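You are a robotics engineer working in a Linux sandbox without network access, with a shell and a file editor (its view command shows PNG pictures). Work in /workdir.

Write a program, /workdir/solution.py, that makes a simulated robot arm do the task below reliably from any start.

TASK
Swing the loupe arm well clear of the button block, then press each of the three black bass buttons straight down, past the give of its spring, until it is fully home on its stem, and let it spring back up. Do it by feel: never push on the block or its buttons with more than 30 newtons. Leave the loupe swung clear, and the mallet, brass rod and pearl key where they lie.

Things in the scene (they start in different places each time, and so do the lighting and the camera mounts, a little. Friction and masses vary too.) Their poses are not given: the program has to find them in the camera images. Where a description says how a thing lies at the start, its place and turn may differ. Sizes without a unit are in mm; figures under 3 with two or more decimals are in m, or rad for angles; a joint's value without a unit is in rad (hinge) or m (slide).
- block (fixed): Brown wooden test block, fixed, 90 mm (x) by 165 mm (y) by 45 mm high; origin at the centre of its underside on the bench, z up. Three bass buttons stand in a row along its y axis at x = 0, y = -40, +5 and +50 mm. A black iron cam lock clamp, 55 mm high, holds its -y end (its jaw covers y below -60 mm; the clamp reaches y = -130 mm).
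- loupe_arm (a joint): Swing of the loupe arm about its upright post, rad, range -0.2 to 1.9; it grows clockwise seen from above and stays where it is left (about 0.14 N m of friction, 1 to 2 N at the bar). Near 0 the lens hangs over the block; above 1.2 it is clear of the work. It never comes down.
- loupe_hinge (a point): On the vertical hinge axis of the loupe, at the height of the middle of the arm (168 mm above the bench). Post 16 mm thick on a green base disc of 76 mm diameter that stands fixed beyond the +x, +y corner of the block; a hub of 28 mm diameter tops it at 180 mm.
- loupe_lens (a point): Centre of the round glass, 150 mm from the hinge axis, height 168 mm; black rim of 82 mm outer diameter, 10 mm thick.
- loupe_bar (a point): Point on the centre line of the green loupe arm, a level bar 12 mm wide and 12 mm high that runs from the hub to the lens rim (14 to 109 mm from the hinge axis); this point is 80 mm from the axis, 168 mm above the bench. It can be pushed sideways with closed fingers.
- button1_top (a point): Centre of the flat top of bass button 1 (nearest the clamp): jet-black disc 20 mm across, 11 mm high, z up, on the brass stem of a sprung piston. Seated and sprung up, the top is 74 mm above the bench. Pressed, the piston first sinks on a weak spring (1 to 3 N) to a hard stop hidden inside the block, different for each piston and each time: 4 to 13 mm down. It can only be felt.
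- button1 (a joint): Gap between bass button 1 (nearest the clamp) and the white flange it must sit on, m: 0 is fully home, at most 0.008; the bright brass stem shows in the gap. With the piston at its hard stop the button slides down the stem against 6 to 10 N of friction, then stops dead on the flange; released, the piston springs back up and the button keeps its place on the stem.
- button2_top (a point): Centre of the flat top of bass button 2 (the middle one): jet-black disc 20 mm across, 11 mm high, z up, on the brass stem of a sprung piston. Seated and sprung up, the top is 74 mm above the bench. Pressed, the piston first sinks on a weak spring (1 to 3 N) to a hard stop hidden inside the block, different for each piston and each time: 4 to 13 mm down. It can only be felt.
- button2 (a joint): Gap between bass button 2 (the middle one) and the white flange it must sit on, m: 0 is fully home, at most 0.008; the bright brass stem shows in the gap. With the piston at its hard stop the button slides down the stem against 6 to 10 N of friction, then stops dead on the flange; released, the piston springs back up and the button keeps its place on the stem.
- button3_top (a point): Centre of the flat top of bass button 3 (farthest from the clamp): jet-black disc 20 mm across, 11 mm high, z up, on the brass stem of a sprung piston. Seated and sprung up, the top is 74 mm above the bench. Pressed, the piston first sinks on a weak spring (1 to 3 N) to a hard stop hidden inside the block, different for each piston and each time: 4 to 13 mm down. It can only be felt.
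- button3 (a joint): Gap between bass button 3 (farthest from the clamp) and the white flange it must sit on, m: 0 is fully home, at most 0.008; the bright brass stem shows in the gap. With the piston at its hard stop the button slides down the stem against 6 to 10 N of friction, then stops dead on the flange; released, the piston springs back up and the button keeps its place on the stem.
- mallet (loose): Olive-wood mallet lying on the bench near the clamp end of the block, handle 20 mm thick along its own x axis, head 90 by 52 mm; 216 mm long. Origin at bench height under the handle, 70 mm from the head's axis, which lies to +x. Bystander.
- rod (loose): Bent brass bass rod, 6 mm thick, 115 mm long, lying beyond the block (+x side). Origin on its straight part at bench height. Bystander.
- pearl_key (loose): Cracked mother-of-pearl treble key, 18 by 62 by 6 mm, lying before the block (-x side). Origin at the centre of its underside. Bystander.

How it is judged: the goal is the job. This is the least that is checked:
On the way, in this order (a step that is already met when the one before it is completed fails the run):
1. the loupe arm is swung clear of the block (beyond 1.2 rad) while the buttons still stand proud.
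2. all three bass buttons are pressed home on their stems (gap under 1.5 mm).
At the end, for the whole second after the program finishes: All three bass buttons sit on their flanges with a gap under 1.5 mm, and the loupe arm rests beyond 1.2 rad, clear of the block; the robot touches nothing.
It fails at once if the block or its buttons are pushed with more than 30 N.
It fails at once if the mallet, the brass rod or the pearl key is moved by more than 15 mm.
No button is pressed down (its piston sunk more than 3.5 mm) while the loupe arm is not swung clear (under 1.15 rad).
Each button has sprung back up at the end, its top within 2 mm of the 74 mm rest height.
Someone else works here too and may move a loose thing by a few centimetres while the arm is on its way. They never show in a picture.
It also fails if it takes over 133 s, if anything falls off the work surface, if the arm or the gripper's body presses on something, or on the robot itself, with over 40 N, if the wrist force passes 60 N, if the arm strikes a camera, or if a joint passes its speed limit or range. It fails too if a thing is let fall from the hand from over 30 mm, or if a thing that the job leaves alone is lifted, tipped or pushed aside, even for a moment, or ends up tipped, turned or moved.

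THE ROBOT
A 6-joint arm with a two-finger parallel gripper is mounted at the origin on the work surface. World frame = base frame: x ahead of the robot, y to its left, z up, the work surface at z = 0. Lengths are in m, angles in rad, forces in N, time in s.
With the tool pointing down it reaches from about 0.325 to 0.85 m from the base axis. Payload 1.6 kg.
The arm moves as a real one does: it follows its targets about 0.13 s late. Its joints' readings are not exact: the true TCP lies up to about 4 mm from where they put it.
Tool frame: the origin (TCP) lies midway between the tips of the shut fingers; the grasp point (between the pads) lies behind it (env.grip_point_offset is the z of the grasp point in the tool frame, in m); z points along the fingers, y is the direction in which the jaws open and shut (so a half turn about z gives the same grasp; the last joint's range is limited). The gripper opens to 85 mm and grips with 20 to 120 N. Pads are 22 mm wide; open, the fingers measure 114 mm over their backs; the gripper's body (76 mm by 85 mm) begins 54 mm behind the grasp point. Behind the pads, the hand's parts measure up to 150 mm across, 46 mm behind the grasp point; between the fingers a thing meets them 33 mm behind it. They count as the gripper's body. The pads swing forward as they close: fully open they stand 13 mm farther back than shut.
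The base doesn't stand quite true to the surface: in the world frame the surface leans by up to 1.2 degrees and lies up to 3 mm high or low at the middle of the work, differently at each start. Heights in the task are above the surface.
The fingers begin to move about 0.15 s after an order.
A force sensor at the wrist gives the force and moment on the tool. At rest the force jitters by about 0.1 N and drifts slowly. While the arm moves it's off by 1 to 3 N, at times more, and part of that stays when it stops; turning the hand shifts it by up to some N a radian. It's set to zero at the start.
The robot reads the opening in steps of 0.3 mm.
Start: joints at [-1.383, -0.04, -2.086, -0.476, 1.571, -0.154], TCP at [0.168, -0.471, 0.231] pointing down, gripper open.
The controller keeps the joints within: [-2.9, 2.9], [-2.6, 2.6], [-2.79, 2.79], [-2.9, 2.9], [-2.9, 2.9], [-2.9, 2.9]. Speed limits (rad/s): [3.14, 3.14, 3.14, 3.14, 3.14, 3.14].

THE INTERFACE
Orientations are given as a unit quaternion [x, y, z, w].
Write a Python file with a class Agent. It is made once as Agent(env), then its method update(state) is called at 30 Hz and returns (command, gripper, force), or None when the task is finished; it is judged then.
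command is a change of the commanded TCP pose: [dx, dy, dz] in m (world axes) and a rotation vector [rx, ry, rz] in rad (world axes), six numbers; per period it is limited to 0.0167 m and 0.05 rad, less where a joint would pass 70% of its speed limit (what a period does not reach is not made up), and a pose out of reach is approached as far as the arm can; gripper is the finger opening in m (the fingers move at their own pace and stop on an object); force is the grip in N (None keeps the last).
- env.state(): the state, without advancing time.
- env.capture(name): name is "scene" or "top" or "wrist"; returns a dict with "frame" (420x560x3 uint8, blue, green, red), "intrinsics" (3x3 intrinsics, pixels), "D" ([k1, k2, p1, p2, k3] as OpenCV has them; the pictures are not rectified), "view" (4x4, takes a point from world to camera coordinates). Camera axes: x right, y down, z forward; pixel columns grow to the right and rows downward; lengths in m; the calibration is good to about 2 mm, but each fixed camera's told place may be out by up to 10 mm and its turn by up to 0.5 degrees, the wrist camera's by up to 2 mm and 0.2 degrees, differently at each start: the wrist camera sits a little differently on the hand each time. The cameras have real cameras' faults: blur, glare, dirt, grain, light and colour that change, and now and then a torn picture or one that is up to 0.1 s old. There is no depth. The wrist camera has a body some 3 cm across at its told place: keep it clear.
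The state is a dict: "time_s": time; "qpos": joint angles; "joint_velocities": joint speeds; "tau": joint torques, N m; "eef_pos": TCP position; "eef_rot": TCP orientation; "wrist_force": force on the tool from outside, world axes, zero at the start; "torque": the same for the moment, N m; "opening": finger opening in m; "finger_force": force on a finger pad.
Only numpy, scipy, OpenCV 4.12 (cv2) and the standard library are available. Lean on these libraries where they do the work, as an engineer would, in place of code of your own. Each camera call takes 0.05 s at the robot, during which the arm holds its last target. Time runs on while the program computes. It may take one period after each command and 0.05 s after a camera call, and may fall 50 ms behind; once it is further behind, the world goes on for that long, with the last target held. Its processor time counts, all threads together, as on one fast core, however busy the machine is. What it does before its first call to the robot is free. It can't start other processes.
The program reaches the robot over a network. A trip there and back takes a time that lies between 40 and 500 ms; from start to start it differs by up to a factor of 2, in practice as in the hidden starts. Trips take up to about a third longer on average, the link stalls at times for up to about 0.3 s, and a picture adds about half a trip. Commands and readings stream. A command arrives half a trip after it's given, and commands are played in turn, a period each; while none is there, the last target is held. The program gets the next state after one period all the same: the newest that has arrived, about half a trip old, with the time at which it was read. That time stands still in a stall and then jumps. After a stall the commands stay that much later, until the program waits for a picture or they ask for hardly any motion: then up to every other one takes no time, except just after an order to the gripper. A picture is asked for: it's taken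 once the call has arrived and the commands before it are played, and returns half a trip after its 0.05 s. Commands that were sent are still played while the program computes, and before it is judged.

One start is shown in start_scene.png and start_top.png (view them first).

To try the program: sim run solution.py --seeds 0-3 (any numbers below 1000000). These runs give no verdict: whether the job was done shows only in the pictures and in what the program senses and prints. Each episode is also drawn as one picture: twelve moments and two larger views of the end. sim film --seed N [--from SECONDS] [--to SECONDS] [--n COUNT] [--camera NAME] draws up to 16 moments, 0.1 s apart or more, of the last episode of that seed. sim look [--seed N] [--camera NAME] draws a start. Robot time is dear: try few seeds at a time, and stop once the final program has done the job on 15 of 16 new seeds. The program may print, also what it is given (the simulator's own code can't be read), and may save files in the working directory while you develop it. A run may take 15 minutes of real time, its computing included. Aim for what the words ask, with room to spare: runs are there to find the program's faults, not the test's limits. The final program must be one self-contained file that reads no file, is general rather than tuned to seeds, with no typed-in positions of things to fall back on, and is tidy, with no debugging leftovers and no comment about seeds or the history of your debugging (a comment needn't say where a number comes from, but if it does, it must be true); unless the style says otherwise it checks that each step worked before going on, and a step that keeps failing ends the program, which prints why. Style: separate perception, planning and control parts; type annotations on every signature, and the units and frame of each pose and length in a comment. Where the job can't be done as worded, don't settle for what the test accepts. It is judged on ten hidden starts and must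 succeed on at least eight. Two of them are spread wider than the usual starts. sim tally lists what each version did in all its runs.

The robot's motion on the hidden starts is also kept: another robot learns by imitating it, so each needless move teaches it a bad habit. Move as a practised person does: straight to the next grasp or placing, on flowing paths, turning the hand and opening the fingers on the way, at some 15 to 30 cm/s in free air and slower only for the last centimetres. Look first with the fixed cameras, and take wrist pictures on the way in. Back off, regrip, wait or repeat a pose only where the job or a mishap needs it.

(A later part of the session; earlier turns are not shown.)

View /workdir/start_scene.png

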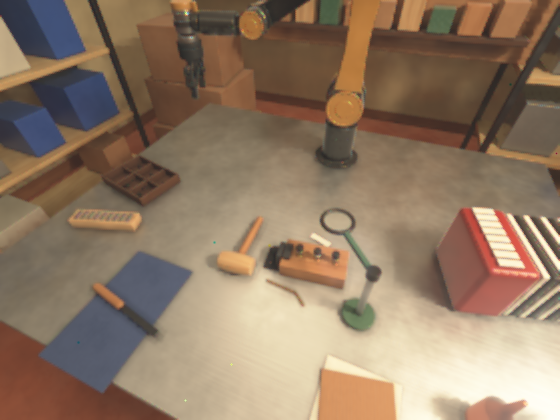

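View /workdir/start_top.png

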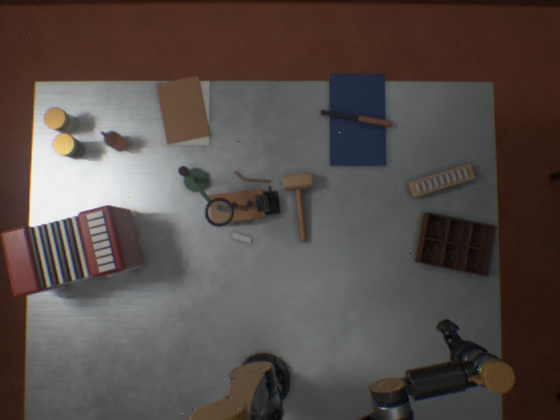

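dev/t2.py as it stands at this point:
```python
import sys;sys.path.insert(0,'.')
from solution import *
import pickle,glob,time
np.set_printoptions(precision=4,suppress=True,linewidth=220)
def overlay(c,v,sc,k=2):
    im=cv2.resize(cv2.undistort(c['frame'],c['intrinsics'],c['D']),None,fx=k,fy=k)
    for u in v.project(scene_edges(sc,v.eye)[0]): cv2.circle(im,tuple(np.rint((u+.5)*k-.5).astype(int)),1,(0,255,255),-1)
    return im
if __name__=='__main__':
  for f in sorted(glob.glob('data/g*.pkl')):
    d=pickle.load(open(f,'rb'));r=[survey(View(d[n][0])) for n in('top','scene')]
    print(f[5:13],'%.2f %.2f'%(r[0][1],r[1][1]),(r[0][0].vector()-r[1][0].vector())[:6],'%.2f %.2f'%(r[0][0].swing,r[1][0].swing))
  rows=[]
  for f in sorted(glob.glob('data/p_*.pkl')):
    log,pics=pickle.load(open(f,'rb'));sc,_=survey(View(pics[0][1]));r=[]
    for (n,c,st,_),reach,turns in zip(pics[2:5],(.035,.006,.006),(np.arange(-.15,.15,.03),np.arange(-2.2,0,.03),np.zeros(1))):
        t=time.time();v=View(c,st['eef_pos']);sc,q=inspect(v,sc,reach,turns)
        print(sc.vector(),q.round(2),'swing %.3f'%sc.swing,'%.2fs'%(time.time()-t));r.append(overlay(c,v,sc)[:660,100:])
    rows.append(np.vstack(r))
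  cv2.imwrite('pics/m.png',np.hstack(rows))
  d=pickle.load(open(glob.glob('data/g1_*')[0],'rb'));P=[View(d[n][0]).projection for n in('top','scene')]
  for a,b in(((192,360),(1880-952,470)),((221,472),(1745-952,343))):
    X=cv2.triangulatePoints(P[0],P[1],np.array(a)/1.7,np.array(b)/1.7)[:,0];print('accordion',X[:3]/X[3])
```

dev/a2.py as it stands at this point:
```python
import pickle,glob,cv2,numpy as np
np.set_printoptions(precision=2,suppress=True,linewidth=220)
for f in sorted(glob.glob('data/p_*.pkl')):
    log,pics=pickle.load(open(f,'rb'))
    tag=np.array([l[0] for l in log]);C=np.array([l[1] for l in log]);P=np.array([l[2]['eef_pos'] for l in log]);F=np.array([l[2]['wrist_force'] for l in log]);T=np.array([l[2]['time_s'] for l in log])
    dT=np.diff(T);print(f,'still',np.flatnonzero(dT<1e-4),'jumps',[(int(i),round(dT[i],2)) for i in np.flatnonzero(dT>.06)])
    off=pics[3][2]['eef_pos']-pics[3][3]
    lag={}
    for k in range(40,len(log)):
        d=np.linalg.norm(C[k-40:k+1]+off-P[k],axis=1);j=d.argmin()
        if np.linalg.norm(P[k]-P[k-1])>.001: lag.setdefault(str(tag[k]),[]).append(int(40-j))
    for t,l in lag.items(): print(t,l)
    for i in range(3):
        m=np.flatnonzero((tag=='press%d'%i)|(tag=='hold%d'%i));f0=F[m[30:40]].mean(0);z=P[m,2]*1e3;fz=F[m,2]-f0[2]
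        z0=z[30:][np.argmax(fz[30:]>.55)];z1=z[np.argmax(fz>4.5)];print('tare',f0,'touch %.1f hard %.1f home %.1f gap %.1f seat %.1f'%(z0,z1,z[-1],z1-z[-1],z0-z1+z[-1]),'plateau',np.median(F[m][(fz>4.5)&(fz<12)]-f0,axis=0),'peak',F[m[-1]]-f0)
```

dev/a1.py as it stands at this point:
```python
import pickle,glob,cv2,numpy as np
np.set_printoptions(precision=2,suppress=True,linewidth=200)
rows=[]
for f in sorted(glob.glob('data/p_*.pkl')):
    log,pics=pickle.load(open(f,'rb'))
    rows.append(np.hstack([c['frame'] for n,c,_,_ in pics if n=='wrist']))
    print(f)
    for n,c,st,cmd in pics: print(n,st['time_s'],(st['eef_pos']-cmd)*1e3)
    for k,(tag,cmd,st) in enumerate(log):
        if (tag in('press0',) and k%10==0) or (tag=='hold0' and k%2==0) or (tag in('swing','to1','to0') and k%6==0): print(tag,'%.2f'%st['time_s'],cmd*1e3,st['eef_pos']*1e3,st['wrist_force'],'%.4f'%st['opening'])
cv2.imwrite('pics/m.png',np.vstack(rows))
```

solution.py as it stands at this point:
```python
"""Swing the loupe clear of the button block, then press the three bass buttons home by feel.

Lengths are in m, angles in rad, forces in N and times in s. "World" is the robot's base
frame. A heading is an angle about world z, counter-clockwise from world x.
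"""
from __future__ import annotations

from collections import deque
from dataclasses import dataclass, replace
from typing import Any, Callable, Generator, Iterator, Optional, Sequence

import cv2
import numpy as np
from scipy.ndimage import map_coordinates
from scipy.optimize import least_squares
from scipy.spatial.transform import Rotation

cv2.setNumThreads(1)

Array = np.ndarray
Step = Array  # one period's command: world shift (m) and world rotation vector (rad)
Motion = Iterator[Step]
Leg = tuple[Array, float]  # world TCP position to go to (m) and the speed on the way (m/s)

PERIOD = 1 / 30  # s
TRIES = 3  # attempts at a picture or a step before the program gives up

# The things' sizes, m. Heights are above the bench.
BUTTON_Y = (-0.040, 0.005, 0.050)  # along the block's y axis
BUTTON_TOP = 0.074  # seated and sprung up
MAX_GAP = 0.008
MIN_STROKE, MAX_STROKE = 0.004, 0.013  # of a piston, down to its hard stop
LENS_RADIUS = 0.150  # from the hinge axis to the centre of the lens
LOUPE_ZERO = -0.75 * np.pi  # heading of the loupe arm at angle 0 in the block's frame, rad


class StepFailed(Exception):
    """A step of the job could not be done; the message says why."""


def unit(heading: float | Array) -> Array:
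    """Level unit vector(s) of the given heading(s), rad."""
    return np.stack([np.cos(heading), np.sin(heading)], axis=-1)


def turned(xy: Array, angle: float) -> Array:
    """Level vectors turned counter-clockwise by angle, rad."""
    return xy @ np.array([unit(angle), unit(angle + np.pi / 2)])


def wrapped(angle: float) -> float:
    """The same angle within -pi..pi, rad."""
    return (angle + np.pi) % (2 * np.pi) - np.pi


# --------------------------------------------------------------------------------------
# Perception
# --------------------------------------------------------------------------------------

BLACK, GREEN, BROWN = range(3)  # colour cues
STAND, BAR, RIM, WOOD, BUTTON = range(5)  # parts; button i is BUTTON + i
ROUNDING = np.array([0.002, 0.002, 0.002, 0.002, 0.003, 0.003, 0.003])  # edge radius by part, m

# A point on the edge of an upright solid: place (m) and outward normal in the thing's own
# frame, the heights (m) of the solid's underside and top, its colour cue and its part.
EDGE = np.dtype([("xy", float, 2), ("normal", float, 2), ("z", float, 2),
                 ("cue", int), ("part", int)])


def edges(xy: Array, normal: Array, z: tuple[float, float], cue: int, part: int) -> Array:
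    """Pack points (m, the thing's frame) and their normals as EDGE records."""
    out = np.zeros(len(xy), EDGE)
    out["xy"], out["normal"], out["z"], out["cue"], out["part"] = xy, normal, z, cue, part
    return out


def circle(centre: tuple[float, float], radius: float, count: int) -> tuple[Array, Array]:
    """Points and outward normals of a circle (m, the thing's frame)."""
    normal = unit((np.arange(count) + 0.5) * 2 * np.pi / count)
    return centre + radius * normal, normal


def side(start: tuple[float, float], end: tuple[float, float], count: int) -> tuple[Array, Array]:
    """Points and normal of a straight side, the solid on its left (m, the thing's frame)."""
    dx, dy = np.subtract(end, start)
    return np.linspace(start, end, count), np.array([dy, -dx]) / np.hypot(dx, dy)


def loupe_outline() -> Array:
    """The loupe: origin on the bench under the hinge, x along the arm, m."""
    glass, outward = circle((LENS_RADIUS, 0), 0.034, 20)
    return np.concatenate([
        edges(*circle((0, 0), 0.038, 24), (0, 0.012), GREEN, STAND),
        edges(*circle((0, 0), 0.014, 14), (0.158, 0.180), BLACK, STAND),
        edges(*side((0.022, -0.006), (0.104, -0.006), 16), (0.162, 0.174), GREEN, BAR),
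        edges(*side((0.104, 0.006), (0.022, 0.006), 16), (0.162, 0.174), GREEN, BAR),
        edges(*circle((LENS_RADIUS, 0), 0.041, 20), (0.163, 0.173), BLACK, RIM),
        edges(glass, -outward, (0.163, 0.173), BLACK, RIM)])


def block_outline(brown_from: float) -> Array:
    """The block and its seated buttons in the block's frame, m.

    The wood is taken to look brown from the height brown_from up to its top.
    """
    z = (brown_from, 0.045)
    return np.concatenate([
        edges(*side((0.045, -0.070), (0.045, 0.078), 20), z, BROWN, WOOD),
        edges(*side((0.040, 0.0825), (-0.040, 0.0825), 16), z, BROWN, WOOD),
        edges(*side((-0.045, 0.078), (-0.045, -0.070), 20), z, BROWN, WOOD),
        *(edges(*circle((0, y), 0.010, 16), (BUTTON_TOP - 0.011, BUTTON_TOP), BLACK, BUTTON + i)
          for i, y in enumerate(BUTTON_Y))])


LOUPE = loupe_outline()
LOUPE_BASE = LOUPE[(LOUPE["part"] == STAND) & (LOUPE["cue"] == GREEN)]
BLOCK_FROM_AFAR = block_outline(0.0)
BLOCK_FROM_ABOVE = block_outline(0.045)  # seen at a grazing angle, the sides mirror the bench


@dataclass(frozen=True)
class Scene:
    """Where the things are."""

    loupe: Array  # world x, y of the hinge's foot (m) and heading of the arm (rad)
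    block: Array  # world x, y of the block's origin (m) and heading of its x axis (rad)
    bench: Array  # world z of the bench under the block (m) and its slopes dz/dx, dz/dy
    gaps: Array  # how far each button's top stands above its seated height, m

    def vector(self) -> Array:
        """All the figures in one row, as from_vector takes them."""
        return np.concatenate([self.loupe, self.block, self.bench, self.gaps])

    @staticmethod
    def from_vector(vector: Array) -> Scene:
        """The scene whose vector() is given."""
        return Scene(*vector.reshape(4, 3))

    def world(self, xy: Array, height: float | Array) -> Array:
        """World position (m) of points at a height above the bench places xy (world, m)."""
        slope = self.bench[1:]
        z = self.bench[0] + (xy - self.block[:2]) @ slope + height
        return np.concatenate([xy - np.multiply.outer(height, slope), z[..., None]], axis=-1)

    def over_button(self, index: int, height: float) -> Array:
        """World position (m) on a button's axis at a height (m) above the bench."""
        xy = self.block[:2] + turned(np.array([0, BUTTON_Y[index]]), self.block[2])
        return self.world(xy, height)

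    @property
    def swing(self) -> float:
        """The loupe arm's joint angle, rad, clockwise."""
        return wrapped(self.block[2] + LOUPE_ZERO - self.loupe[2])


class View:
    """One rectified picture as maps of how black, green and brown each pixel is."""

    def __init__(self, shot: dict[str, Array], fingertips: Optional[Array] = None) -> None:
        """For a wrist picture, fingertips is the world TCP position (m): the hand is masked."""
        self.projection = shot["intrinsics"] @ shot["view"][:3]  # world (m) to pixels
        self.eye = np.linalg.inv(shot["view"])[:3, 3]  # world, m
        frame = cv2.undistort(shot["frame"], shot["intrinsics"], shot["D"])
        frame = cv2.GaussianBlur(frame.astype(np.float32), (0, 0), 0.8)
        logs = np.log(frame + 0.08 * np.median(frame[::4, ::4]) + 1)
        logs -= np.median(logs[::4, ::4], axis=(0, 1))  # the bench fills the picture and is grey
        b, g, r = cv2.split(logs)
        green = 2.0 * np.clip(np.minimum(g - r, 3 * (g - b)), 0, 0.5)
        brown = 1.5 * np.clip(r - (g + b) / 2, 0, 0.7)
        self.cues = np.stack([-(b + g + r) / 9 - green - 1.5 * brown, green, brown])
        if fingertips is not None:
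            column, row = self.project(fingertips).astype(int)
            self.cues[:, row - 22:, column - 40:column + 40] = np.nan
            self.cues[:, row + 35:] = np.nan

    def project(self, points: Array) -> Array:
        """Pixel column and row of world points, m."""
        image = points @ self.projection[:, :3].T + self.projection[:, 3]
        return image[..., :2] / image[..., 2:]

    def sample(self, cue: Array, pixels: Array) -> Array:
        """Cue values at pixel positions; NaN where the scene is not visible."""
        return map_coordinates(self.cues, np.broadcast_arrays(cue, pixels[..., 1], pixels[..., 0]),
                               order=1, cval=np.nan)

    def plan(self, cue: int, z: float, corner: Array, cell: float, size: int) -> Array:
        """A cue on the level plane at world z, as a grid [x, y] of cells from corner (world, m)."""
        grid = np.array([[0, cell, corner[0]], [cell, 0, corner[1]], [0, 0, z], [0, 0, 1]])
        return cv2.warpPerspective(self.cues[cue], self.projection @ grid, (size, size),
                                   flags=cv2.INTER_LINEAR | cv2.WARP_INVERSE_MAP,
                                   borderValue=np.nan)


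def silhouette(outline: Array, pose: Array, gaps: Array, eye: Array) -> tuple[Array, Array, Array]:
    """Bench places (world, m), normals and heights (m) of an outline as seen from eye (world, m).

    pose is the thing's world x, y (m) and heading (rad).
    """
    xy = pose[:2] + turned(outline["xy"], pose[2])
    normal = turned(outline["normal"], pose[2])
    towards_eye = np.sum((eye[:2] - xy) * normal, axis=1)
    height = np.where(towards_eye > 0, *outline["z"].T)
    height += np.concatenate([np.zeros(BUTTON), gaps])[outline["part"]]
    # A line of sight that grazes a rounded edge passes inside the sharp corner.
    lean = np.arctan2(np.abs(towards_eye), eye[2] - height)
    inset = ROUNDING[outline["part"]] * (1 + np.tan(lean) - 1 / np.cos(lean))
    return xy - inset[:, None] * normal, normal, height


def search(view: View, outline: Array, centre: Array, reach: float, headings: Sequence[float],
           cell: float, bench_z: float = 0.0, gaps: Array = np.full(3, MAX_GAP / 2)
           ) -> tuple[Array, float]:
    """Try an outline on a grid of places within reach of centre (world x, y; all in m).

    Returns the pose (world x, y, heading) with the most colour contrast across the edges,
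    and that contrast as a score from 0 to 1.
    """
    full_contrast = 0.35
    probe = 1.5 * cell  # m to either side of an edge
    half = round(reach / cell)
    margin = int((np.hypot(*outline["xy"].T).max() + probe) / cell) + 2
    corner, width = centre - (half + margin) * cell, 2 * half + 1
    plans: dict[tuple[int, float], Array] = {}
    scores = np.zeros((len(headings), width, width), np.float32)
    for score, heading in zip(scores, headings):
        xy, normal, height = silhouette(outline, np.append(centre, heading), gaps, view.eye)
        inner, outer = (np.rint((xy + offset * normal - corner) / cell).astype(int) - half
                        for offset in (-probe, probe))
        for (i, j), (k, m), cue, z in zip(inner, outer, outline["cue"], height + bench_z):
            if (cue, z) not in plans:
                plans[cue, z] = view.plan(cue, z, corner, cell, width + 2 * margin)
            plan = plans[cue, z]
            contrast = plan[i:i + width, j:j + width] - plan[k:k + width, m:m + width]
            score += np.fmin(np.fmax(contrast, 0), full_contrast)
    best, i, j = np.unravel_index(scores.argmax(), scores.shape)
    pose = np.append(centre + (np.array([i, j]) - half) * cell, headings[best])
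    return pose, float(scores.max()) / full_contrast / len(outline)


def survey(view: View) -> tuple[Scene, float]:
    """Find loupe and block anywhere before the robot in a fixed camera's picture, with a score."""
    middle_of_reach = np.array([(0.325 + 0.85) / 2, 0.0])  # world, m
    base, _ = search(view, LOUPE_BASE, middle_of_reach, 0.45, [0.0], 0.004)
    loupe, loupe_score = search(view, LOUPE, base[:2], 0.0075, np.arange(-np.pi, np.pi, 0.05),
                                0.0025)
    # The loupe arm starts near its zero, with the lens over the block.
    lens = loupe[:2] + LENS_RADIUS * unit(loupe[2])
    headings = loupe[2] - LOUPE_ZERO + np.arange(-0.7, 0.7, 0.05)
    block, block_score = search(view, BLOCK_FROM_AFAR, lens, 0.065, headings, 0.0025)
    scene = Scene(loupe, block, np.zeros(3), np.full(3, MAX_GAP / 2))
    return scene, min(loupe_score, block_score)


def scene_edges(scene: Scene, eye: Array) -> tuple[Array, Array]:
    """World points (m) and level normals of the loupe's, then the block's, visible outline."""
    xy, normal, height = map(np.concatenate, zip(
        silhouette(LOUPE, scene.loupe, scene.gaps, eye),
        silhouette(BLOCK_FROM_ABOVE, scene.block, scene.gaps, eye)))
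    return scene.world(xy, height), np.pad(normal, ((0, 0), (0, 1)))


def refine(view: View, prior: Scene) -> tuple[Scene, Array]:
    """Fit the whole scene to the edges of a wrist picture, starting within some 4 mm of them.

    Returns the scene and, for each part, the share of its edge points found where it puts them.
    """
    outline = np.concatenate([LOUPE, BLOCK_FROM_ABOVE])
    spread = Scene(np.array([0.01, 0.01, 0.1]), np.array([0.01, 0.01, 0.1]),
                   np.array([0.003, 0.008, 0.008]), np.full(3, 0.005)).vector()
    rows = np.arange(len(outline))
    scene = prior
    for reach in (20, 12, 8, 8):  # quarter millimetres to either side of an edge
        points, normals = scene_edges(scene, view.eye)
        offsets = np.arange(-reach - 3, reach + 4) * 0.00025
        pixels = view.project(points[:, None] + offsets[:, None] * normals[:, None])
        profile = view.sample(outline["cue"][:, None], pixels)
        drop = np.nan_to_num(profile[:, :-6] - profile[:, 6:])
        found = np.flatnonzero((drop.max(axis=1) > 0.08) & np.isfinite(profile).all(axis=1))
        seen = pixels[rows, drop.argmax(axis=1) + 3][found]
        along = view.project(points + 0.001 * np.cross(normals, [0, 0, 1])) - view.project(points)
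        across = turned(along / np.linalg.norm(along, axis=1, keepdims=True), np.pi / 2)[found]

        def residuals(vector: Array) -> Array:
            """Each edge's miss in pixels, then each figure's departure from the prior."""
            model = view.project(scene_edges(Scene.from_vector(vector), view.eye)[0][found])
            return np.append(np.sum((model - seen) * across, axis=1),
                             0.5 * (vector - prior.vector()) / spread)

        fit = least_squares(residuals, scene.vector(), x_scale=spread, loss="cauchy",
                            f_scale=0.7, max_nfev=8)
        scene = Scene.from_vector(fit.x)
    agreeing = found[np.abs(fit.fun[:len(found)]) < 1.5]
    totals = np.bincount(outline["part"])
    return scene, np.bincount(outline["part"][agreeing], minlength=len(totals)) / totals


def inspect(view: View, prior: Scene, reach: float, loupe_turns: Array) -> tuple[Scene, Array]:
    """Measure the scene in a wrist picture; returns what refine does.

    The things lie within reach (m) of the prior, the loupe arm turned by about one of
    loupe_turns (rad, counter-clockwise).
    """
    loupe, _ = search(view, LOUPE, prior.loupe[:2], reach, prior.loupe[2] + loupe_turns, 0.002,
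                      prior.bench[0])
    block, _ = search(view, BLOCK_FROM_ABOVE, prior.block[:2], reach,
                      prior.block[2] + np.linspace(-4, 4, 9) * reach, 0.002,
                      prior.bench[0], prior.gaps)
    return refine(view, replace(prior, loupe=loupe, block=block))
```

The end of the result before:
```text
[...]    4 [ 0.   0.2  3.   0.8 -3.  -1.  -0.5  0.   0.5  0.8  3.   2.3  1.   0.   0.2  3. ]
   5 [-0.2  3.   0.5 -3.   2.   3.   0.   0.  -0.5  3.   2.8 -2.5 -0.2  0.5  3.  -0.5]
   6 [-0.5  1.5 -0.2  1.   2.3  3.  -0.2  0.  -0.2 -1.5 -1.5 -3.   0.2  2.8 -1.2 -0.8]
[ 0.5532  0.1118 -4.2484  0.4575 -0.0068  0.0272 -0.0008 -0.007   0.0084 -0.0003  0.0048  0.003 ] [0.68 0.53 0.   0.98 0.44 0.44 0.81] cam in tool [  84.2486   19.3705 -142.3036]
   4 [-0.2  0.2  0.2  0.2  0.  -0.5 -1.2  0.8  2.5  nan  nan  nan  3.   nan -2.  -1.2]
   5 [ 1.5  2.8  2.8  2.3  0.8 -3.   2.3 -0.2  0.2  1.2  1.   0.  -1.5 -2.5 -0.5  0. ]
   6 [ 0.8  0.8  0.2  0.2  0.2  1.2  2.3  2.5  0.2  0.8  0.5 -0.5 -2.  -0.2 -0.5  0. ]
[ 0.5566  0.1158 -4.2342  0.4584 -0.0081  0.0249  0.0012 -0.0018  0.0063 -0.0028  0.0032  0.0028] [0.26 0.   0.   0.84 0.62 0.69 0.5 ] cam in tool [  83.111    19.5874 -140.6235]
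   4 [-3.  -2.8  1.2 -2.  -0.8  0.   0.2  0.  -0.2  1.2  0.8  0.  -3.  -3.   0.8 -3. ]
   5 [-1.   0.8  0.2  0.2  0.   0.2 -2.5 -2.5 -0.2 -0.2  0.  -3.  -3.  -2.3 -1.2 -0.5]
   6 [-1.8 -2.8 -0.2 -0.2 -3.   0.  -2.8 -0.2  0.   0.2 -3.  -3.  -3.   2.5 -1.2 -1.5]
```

```bash
cd /workdir; python3 - <<'E'
s=open('solution.py').read()
def rep(a,b):
    global s
    assert s.count(a)==1,a
    s=s.replace(a,b)
rep('''    The things lie within reach (m) of the prior, the loupe arm turned by about one of
    loupe_turns (rad, counter-clockwise).
    """
    loupe, _ = search(view, LOUPE, prior.loupe[:2], reach, prior.loupe[2] + loupe_turns, 0.002,
                      prior.bench[0])
''','''    The things lie within reach (m) of the prior. The loupe is looked for at each of swings
    (joint angles, rad); with none given it is taken to be where it was.
    """
    loupe = prior.loupe
    if len(swings):
        loupe, _ = search(view, LOUPE, loupe[:2], reach, prior.arm_heading(np.array(swings)),
                          0.002, prior.bench[0])
''')
rep("loupe_turns: Array) -> tuple[Scene, Array]:","swings: Sequence[float]\n            ) -> tuple[Scene, Array]:")
rep('''    @property
    def swing(''','''    def arm_heading(self, swing: float | Array) -> float | Array:
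        """World heading (rad) that the loupe arm has at the joint angle swing, rad."""
        return self.block[2] + LOUPE_ZERO - swing

    @property
    def swing(''')
rep("wrapped(self.block[2] + LOUPE_ZERO - self.loupe[2])","wrapped(self.arm_heading(0.0) - self.loupe[2])")
rep("Any, Callable, Generator","Any, Generator")
s+='''

# --------------------------------------------------------------------------------------
# Planning
# --------------------------------------------------------------------------------------

SWING_GOAL = 1.52  # rad: midway between being clear and the end stop
SWING_CLEAR = 1.32  # rad: the least measured angle that is accepted
PUSH_RADIUS = 0.072  # m from the hinge axis at which the fingers meet the bar
PUSH_HEIGHT = 0.152  # m, of the fingertips above the bench
PUSH_OFFSET = 0.018  # m from the bar's centre line to the TCP while they touch
HOP_HEIGHT = 0.098  # m above the bench: clear of a proud button
FEEL_HEIGHT = BUTTON_TOP + MAX_GAP  # m above the bench: from here down the fingers go by feel


def hand_rotation(scene: Scene) -> Rotation:
    """World rotation of the tool: pointing down, its camera on the block's +x side."""
    return Rotation.from_euler("xz", [np.pi, scene.block[2]])


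def beside_bar(scene: Scene, swing: float, radius: float, offset: float, height: float) -> Array:
    """World position (m) on the pushing side of the loupe bar at the joint angle swing, rad.

    It lies radius along the bar, offset from its centre line and height above the bench, m.
    """
    xy = scene.loupe[:2] + turned(np.array([radius, offset]), scene.arm_heading(swing))
    return scene.world(xy, height)


def lookout(scene: Scene) -> Array:
    """World TCP position (m) on the way down to the bar, with loupe and block in view."""
    return beside_bar(scene, scene.swing, 0.10, 0.05, 0.26)


def plan_flight(scene: Scene, here: Array) -> list[Leg]:
    """From here (world, m) to the lookout: straight, but bent around the robot's base."""
    least_radius = 0.38  # m from the base axis
    points = np.linspace(here, lookout(scene), 20)[1:]
    points[:-1, :2] *= np.maximum(1, least_radius / np.hypot(*points[:-1, :2].T))[:, None]
    return [(point, 0.28) for point in points]


def plan_swing(scene: Scene) -> list[Leg]:
    """Down beside the loupe bar, then around the hinge with it."""
    entry = beside_bar(scene, scene.swing, PUSH_RADIUS, PUSH_OFFSET + 0.018, PUSH_HEIGHT)
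    arc = [beside_bar(scene, swing, PUSH_RADIUS, PUSH_OFFSET, PUSH_HEIGHT)
           for swing in np.linspace(scene.swing, SWING_GOAL, 16)]
    return [(entry, 0.18)] + [(point, 0.11) for point in arc]


def plan_leave_bar(scene: Scene, here: Array) -> list[Leg]:
    """From here (world, m) part of the way to the buttons, with them and the bar in view."""
    return [(here + 0.4 * (scene.over_button(2, PUSH_HEIGHT) - here), 0.15)]


def plan_rise(scene: Scene, here: Array, height: float) -> list[Leg]:
    """Straight up from here (world, m) to at least a height (m) above the bench."""
    return [(np.append(here[:2], max(here[2], scene.world(here[:2], height)[2])), 0.15)]


def plan_hop(scene: Scene, here: Array, index: int) -> list[Leg]:
    """From here (world, m) over to a button and down its axis to where feeling begins."""
    return plan_rise(scene, here, HOP_HEIGHT) + [(scene.over_button(index, HOP_HEIGHT), 0.16),
                                                 (scene.over_button(index, FEEL_HEIGHT), 0.06)]


def timed(start: Array, legs: list[Leg], turn: Array) -> Array:
    """One Step a period along legs from start (world, m), turning by turn (world, rad) on the way.

    A moving average rounds the corners and ramps the speed up and down.
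    """
    points = np.array([start] + [point for point, _ in legs])
    durations = np.linalg.norm(np.diff(points, axis=0), axis=1) / [speed for _, speed in legs]
    times = np.append(0, np.cumsum(durations + 1e-6))
    fastest_turn = 1.2  # rad/s
    duration = max(times[-1], np.linalg.norm(turn) / fastest_turn)
    progress = np.linspace(0, 1, int(duration / PERIOD) + 2)
    path = [np.interp(progress * times[-1], times, axis) for axis in points.T]
    window = np.hanning(14)[1:-1]
    return np.column_stack([np.convolve(np.diff(axis), window / window.sum())
                            for axis in [*path, *np.outer(turn, progress)]])


# --------------------------------------------------------------------------------------
# Control
# --------------------------------------------------------------------------------------

GRIP_FORCE = 30.0  # N, holding the fingers shut
SWING_FORCE_LIMIT = 20.0  # N: the loupe has met something
SPRING_FORCE = 3.5  # N: above this the piston is on its hard stop
HOME_FORCE = 14.0  # N: well above the stem's friction, so the button is on its flange
PEAK_FORCE = 22.0  # N: the most that the commands under way may add up to
STIFFNESS = 23e3  # N/m: a high estimate for the arm against a dead stop
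SIDE_YIELD = 3e-5  # m/s per N: giving way sideways keeps the push straight down


class Arm:
    """Sends steps to the robot and keeps track of how late they show in its readings."""

    def __init__(self, env: Any) -> None:
        self.env = env
        self.state = env.state()
        self.rotation = Rotation.from_quat(self.state["eef_rot"])  # commanded, world
        self.targets = deque([self.position], maxlen=45)  # commanded TCP by period; world, m
        self.lags: deque[int] = deque(maxlen=9)  # periods from a command to its reading
        self.stalled = 0  # periods without a new reading since the lag was last measured
        self.force_zero = np.zeros(3)  # world, N

    @property
    def position(self) -> Array:
        """The TCP in the newest reading; world, m."""
        return np.array(self.state["eef_pos"])

    @property
    def target(self) -> Array:
        """The TCP once every command has been played; world, m."""
        return self.targets[-1]

    @property
    def force(self) -> Array:
        """Force on the tool in the newest reading; world, N."""
        return self.state["wrist_force"] - self.force_zero

    @property
    def lag(self) -> int:
        """Periods of commands that the newest reading does not show yet."""
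        return int(np.median(self.lags)) + self.stalled + 1

    @property
    def played(self) -> Array:
        """The commanded TCP to which the newest reading belongs; world, m."""
        return self.targets[max(0, len(self.targets) - 1 - self.lag)]

    def observe(self, state: dict[str, Any]) -> None:
        """Take in a reading. In a brisk move, where it lies on the commanded path gives the lag."""
        before, self.state = self.state, state
        if state["time_s"] <= before["time_s"]:
            self.stalled += 1
        elif np.linalg.norm(self.position - before["eef_pos"]) > 0.06 * PERIOD:
            distances = np.linalg.norm(np.array(self.targets)[::-1] - self.position, axis=1)
            self.lags.append(int(distances.argmin()))
            self.stalled = 0

    def record(self, step: Step) -> None:
        """Note a step that is being sent."""
        self.targets.append(self.target + step[:3])
        self.rotation = Rotation.from_rotvec(step[3:]) * self.rotation

    def move(self, legs: list[Leg], rotation: Optional[Rotation] = None,
             force_limit: float = np.inf) -> Motion:
        """Follow legs, turning to rotation (world) on the way; stop early at force_limit, N."""
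        turn = np.zeros(3) if rotation is None else (rotation * self.rotation.inv()).as_rotvec()
        for step in timed(self.target, legs, turn):
            if np.linalg.norm(self.force) > force_limit:
                return
            yield step

    def photograph(self) -> Generator[Step, None, View]:
        """Take a wrist picture at rest in free air, and zero the force and position errors."""
        yield from np.zeros((4, 6))
        shot = self.env.capture("wrist")
        self.state = self.env.state()
        self.targets.extend([self.position] * self.targets.maxlen)
        self.force_zero = np.array(self.state["wrist_force"])
        return View(shot, self.position)

    def press(self, axis: Array, lowest_z: float, least_gap: float) -> Generator[Step, None, bool]:
        """Push along axis (world unit vector) until the button stops dead; say whether it did.

        The readings come late, so the commands run ahead of them only as far as a dead stop
        could take without passing PEAK_FORCE. While the piston is still on its spring they may
        run least_gap (m) farther, since the button has that far to slide at the least.
        The push is given up at the world height lowest_z, m.
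        """
        floor = self.target[2] - 0.003  # world z to which the commands may go, m
        on_spring, firm_readings = True, 0
        for _ in range(round(25 / PERIOD)):
            force, step = self.force, np.zeros(6)
            on_spring = on_spring and (force[2] < SPRING_FORCE or self.played[2] > floor + 0.008
                                       or self.played[2] < self.target[2])
            firm_readings = firm_readings + 1 if force[2] > HOME_FORCE and not on_spring else 0
            if firm_readings >= 2:
                return True
            if self.played[2] < lowest_z:
                return False
            lead = max(0.0, PEAK_FORCE - np.linalg.norm(force)) / STIFFNESS + on_spring * least_gap
            floor = min(floor, self.played[2] - lead)
            step[:3] = axis * min(self.target[2] - floor, lead / self.lag)
            if not on_spring:
                step[:2] += SIDE_YIELD * PERIOD * force[:2]
            yield step
        return False


class Agent:
    """Does the job step by step and checks each step before the next."""

    def __init__(self, env: Any) -> None:
        self.env = env
        self.arm = Arm(env)
        self.job = self.run()

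    def update(self, state: dict[str, Any]) -> Optional[tuple[Step, float, float]]:
        """The next (step, finger opening in m, grip in N), or None at the end."""
        self.arm.observe(state)
        try:
            step = next(self.job)
        except StopIteration:
            return None
        except StepFailed as failure:
            print(f"Stopped: {failure}.")
            return None
        self.arm.record(step)
        return step, 0.0, GRIP_FORCE

    def run(self) -> Motion:
        """The whole job."""
        scene = self.find_things()
        yield from self.arm.move(plan_flight(scene, self.arm.target), hand_rotation(scene))
        scene = yield from self.look(scene, 0.04, scene.swing + np.linspace(-0.18, 0.18, 13),
                                     [STAND, BAR, WOOD])
        scene = yield from self.swing_loupe(scene)
        yield from self.seat_buttons(scene)
        print(f"Done: the loupe rests at {scene.swing:.2f} rad and all three buttons are home.")

    def find_things(self) -> Scene:
        """A first estimate, from whichever fixed camera sees the things better."""
        for _ in range(TRIES):
            views = [View(self.env.capture(name)) for name in ("top", "scene")]
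            scene, score = max(map(survey, views), key=lambda found: found[1])
            if score > 0.25:
                return scene
        raise StepFailed("the fixed cameras do not show the loupe and the block")

    def look(self, prior: Scene, reach: float, swings: Sequence[float], parts: list[int]
             ) -> Generator[Step, None, Scene]:
        """Measure the scene from the wrist (see inspect) in a picture that shows the parts."""
        for attempt in range(TRIES):
            if attempt:  # from another place, glare and dirt cover other things
                yield from self.arm.move([(self.arm.target + [0, 0, 0.025], 0.15)])
            view = yield from self.arm.photograph()
            scene, shares = inspect(view, prior, reach, swings)
            if shares[parts].min() > 0.2:
                return scene
        raise StepFailed("the wrist pictures do not match the loupe and the block")

    def swing_loupe(self, scene: Scene) -> Generator[Step, None, Scene]:
        """Push the loupe arm aside and see that it is clear; returns the scene as then seen."""
        for attempt in range(TRIES):
            if attempt:
                yield from self.arm.move(plan_rise(scene, self.arm.target, 0.22)
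                                         + [(lookout(scene), 0.2)])
            yield from self.arm.move(plan_swing(scene), force_limit=SWING_FORCE_LIMIT)
            yield from self.arm.move(plan_leave_bar(scene, self.arm.target))
            scene = yield from self.look(scene, 0.012, np.arange(-0.2, 1.95, 0.03),
                                         [BAR, WOOD, BUTTON + 1, BUTTON + 2])
            if scene.swing > SWING_CLEAR:
                return scene
        raise StepFailed(f"the loupe arm does not swing beyond {scene.swing:.2f} rad")

    def seat_buttons(self, scene: Scene) -> Motion:
        """Press the buttons, nearest first, and see that they stand at their seated height."""
        pending = [2, 1, 0]
        for attempt in range(TRIES):
            felt_home = {}
            for index in pending:
                yield from self.arm.move(plan_hop(scene, self.arm.target, index))
                seated = scene.over_button(index, BUTTON_TOP)
                axis = scene.over_button(index, BUTTON_TOP - 1) - seated
                least_gap = 0.0 if attempt else np.clip(scene.gaps[index] - 0.003, 0, 0.0025)
                felt_home[index] = yield from self.arm.press(
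                    axis, seated[2] - MAX_STROKE - 0.008, least_gap)
            yield from self.arm.move(plan_rise(scene, self.arm.target, 0.135))
            scene = yield from self.look(replace(scene, gaps=np.zeros(3)), 0.012, [], [WOOD])
            pending = [index for index in pending
                       if not felt_home[index] or abs(scene.gaps[index]) > 0.004]
            if not pending:
                return
        numbers = ", ".join(str(index + 1) for index in pending)
        raise StepFailed(f"button {numbers} does not come to rest on its flange")
'''
open('solution.py','w').write(s)
E
```

```bash
cd /workdir; python3 - <<'E'
s=open('solution.py').read()
def rep(a,b):
    global s
    assert s.count(a)==1,a
    s=s.replace(a,b)
a=s.index("        floor = self.target[2] - 0.003");b=s.index("            step[:3] = axis")
s=s[:a]+'''        start = floor = self.target[2]  # floor: world z to which the commands may go, m
        on_spring, firm_readings = True, 0
        for period in range(round(PRESS_TIME_LIMIT / PERIOD)):
            arrived = period >= self.lag  # until then the readings show the way here
            force, played = (self.force, self.played[2]) if arrived else (np.zeros(3), start)
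            on_spring = on_spring and force[2] < SPRING_FORCE
            firm_readings = firm_readings + 1 if force[2] > HOME_FORCE else 0
            if firm_readings == 2:
                return True
            if played < lowest_z:
                return False
            lead = max(0.0, PEAK_FORCE - np.linalg.norm(force)) / STIFFNESS + on_spring * least_gap
            floor = min(floor, played - lead)
            step = np.zeros(6)
'''+s[b:]
rep('''push straight down
''','''push straight down
PRESS_TIME_LIMIT = 25.0  # s
''')
rep("deque(maxlen=9)","deque([round(1 / PERIOD)], maxlen=5)")
rep("int(np.median(self.lags))","max(self.lags)")
rep('''        if state["time_s"] <= before["time_s"]:
''','''        elapsed = state["time_s"] - before["time_s"]
        if elapsed <= 0:
''')
rep("> 0.06 * PERIOD","> 0.05 * elapsed")
rep("self.lags: deque[int] = deque([round(1 / PERIOD)], maxlen=5)  # periods from a command to its reading","self.lags = deque([round(1 / PERIOD)], maxlen=5)  # periods from command to reading")
open('solution.py','w').write(s)
E
cat > dev/logtail.py <<'E'

# ---- development logging ----
import pickle,hashlib
_LOG=[];_PICS=[];_FITS=[];_PRESS=[]
_A=Agent;_inspect=inspect;_press=Arm.press;_survey=survey
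def inspect(v,p,r,sw):
    sc,q=_inspect(v,p,r,sw);_FITS.append((p.vector(),r,sw,sc.vector(),q));return sc,q
def press(self,*a):
    k=len(_LOG);r=yield from _press(self,*a);_PRESS.append((k,len(_LOG),a,r));return r
Arm.press=press
class _Env:
    def __init__(s,e): s.e=e
    def state(s): return s.e.state()
    def capture(s,n):
        c=s.e.capture(n);_PICS.append((n,c,s.e.state()));return c
class Agent(_A):
    def __init__(s,env): super().__init__(_Env(env))
    def update(s,st):
        r=super().update(st)
        _LOG.append((s.arm.target.copy(),st,s.arm.force.copy(),s.arm.lag))
        if r is None:
            h=hashlib.md5(_PICS[0][1]['view'].tobytes()).hexdigest()[:5]
            pickle.dump((_LOG,_PICS,_FITS,_PRESS),open('/workdir/data/r_%s.pkl'%h,'wb'));print(h)
        return r
E
cat > dev/rep.py <<'E'
import sys;sys.path.insert(0,'.');sys.path.insert(0,'dev')
from t2 import *
import os
fs=sorted(glob.glob('data/r_*.pkl'),key=os.path.getmtime)[-int(sys.argv[1]):];rows=[]
np.set_printoptions(precision=1,suppress=True,linewidth=220)
for f in fs:
    log,pics,fits,prs=pickle.load(open(f,'rb'));print(f,'stalls',sum(np.diff([l[1]['time_s'] for l in log])<=0))
    r=[]
    for (n,c,st),(p,_,_,v,q) in zip([p for p in pics if p[0]=='wrist'],fits):
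        sc=Scene.from_vector(v);print('  t%.1f'%st['time_s'],'hinge',v[:2]*1e3,'block',v[3:5]*1e3,'%.3f'%v[5],'bench',v[6:9]*1e3,'gaps',v[9:]*1e3,'swing %.2f'%sc.swing,(q*100).astype(int))
        r.append(overlay(c,View(c),sc,1)[:340])
    rows.append(np.hstack((r+r)[:3]))
    P=np.array([l[1]['eef_pos'] for l in log]);F=np.array([l[2] for l in log]);T=np.array([l[1]['time_s'] for l in log])
    if prs:print('  max force before presses %.1f'%np.linalg.norm(F[:prs[0][0]],axis=1).max())
    for k0,k1,a,ok in prs:
        L=log[k1][3];m=np.arange(k0+L-2,k1+L);z=P[m,2]*1e3;fz=F[m,2];i1=np.argmax(fz>4.5);z1=z[i1];pk=np.linalg.norm(F[m],axis=1).argmax()
        print('  press',ok,'%.1fs lag %d slack %.1f'%(T[k1]-T[k0],L,a[2]*1e3),'seatvis %.1f'%((a[1]+.021)*1e3),'F0',F[m[0]],'spring %.1f'%fz[max(0,i1-4)],'hard %.1f home %.1f gap %.1f'%(z1,z.min(),z1-z.min()),'slide %.1f'%np.median(fz[i1:k1-m[0]]),'peak',F[m[pk]],'%.1f'%np.linalg.norm(F[m[pk]]))
cv2.imwrite('pics/m.png',np.vstack(rows))
E
cat solution.py dev/logtail.py > dev/logged.py; sim run dev/logged.py --seeds 0-3; python3 dev/rep.py 4
```

View /workdir/pics/m.png

```text
seed 0: ran (114.4 s, 0.9 s of it while the program computed)
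  peaks (forces smoothed over 0.04 s; joint_speed as a share of its limit): {'wrist_N': 17.49, 'joint_speed': 0.28}
  printed:
    Stopped: button 1 does not come to rest on its flange.
    86daf
seed 1: ran (33.62 s, 0.56 s of it while the program computed)
  peaks (forces smoothed over 0.04 s; joint_speed as a share of its limit): {'wrist_N': 18.21, 'joint_speed': 0.24}
  printed:
    Done: the loupe rests at 1.54 rad and all three buttons are home.
    0f99f
seed 2: ran (34.36 s, 0.57 s of it while the program computed)
  peaks (forces smoothed over 0.04 s; joint_speed as a share of its limit): {'wrist_N': 18.7, 'joint_speed': 0.21}
  printed:
    Done: the loupe rests at 1.52 rad and all three buttons are home.
    ba9b3
seed 3: ran (35.07 s, 0.57 s of it while the program computed)
  peaks (forces smoothed over 0.04 s; joint_speed as a share of its limit): {'wrist_N': 18.1, 'joint_speed': 0.2}
  printed:
    Done: the loupe rests at 1.54 rad and all three buttons are home.
    d8eca
seed 0 drawn, picture: /workdir/pics/film_26_0.png
seed 1 drawn, picture: /workdir/pics/film_26_1.png
seed 2 drawn, picture: /workdir/pics/film_26_2.png
seed 3 drawn, picture: /workdir/pics/film_26_3.png
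4 run
data/r_0f99f.pkl stalls 0
  t4.9 hinge [451.4 320.1] block [421.6 165.3] 0.523 bench [ -0.3 -16.9  -1.8] gaps [6.  5.3 6.2] swing 0.14 [ 73 100   2  75  75  93 100]
  t8.5 hinge [451.1 320.1] block [421.9 164.3] 0.532 bench [ -1.  -21.8  -7.4] gaps [8.9 7.1 5.5] swing 1.54 [52 50  0 98 68 81 81]
  t32.1 hinge [455.4 321.7] block [423.1 165.2] 0.527 bench [  2.1 -19.2  -5.4] gaps [-2.1 -1.1 -0.4] swing 1.51 [18  0  0 85 93 93 81]
  max force before presses 6.1
  press True 5.2s lag 15 slack 2.5 seatvis 73.2 F0 [ 0.2 -0.9  1.2] spring 1.3 hard 78.2 home 72.6 gap 5.5 slide 8.2 peak [-7.1 -5.1 16.2] 18.4
  press True 6.6s lag 15 slack 2.5 seatvis 73.0 F0 [-0.1 -0.5  0.9] spring 1.7 hard 74.0 home 67.8 gap 6.2 slide 9.1 peak [-6.7 -3.9 16.7] 18.4
  press True 6.7s lag 15 slack 2.5 seatvis 72.8 F0 [ 0.3 -0.3  1.1] spring 2.2 hard 72.7 home 65.7 gap 7.0 slide 7.0 peak [-7.2 -3.2 16.4] 18.2
data/r_d8eca.pkl stalls 0
  t4.5 hinge [644.9 107.3] block [538.3  -5. ] -0.059 bench [-3.5 23.7 -6.1] gaps [11.6 11.4 11.8] swing -0.15 [65 65 15 55 62 43 43]
  t8.3 hinge [645.5 106.4] block [537.8  -5.2] -0.062 bench [-0.8 18.4  2.6] gaps [7.9 6.7 6.9] swing 1.54 [ 60  75   0 100  56  81  87]
  t33.5 hinge [647.6 111.1] block [537.6  -5.1] -0.062 bench [-0.8  9.1  1.7] gaps [0.4 0.8 1.2] swing 1.54 [18  0  0 87 50 62 75]
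  max force before presses 9.3
  press True 6.3s lag 15 slack 2.5 seatvis 73.4 F0 [ 0.1  0.2 -0.2] spring 1.4 hard 69.8 home 64.5 gap 5.3 slide 7.6 peak [-8.8 -0.7 15.7] 18.0
  press True 7.1s lag 15 slack 2.5 seatvis 73.2 F0 [-0.2  0.1 -0.1] spring 1.4 hard 69.7 home 64.0 gap 5.7 slide 8.9 peak [-8.1  1.1 15.8] 17.8
  press True 6.7s lag 16 slack 2.5 seatvis 73.0 F0 [ 0.1 -0.3 -0.1] spring 0.8 hard 76.5 home 69.8 gap 6.7 slide 6.8 peak [-8.6  1.8 15.7] 18.0
data/r_ba9b3.pkl stalls 1
  t4.0 hinge [ 582.7 -126.6] block [ 422.  -148.2] -0.732 bench [-8.7  0.   3.1] gaps [13.2 16.4 13. ] swing 0.02 [92 65 10 57 68 56 43]
  t7.8 hinge [ 582.4 -129.1] block [ 420.3 -147.4] -0.739 bench [-4.7 -0.1 10.4] gaps [6.2 8.9 7. ] swing 1.52 [63 56  2 64 68 81 81]
  t32.8 hinge [ 586.5 -125.8] block [ 421.6 -148.3] -0.740 bench [-3.2  5.9  6.8] gaps [0.2 0.6 1.3] swing 1.53 [21  0  0 67 87 81 75]
  max force before presses 6.5
  press True 6.4s lag 18 slack 2.5 seatvis 69.7 F0 [-0.2 -0.   1.2] spring 1.5 hard 72.9 home 67.7 gap 5.3 slide 8.2 peak [-6.2  6.3 15.7] 18.0
  press True 7.9s lag 18 slack 2.5 seatvis 69.3 F0 [-1.  -0.1  0.8] spring 0.9 hard 74.9 home 68.0 gap 6.9 slide 9.1 peak [-7.6  2.2 16.4] 18.2
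  press True 5.5s lag 17 slack 2.5 seatvis 69.0 F0 [ 0.  -0.5 -0.1] spring 1.8 hard 68.8 home 64.0 gap 4.8 slide 7.3 peak [-5.5  7.4 16.6] 19.0
data/r_86daf.pkl stalls 23
  t5.2 hinge [667.1  93.3] block [561.5 -53. ] -0.062 bench [2.1 4.2 3.2] gaps [ 2.6 13.7 11.7] swing -0.20 [63 15 25 26 50 31 31]
  t6.7 hinge [666.6  96. ] block [560.6 -50.7] -0.062 bench [-0.1  9.8 26.9] gaps [3.4 5.8 1.9] swing -0.20 [50 34 50 26 43 25 31]
  t11.0 hinge [667.4  94. ] block [547.1 -69.2] -0.057 bench [2.  0.3 7.6] gaps [-5.4  6.9  5.8] swing 1.52 [71 28  0 42 43 75 81]
  t58.9 hinge [667.4  94. ] block [548. -68.] -0.065 bench [ 3.4  8.5 12.2] gaps [-8.6 -0.7 -0.4] swing 1.52 [ 0  0  0 39 18 75 68]
  t86.7 hinge [667.4  94. ] block [548.  -69.2] -0.077 bench [ 4.6  3.8 15.6] gaps [-2.9 -0.4  0.9] swing 1.50 [ 0  0  0 37 25 56 68]
  t112.7 hinge [667.4  94. ] block [547.9 -70.2] -0.082 bench [ 4.7  4.8 22.3] gaps [2.6 1.1 2.1] swing 1.50 [ 0  0  0 39 18 50 62]
  max force before presses 9.5
  press True 8.2s lag 20 slack 2.5 seatvis 76.4 F0 [0.1 0.1 0.2] spring 1.6 hard 76.6 home 71.7 gap 5.0 slide 9.0 peak [-7.6  3.6 15.5] 17.6
  press True 11.0s lag 29 slack 2.5 seatvis 76.0 F0 [0.2 0.6 1. ] spring 2.3 hard 72.1 home 66.3 gap 5.8 slide 7.0 peak [-6.3  4.9 14.9] 16.9
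  press True 23.1s lag 22 slack 0.0 seatvis 75.7 F0 [-0.3 -0.3  0.3] spring 1.5 hard 56.8 home 56.8 gap 0.1 slide 12.9 peak [-10.5   3.3  13.2] 17.1
  press False 25.0s lag 31 slack 0.0 seatvis 76.9 F0 [-0.1 -0.4  0.2] spring 2.4 hard 56.9 home 56.8 gap 0.1 slide 7.0 peak [-8.   2.2 10.4] 13.3
  press False 23.2s lag 21 slack 0.0 seatvis 78.0 F0 [ 0.3 -0.   0.2] spring 1.5 hard 56.8 home 56.8 gap 0.0 slide nan peak [-5.7  1.9  7.4] 9.6
numpy/_core/fromnumeric.py:3860: RuntimeWarning: Mean of empty slice.
  return _methods._mean(a, axis=axis, dtype=dtype,
numpy/_core/_methods.py:144: RuntimeWarning: invalid value encountered in scalar divide
  ret = ret.dtype.type(ret / rcount)
```

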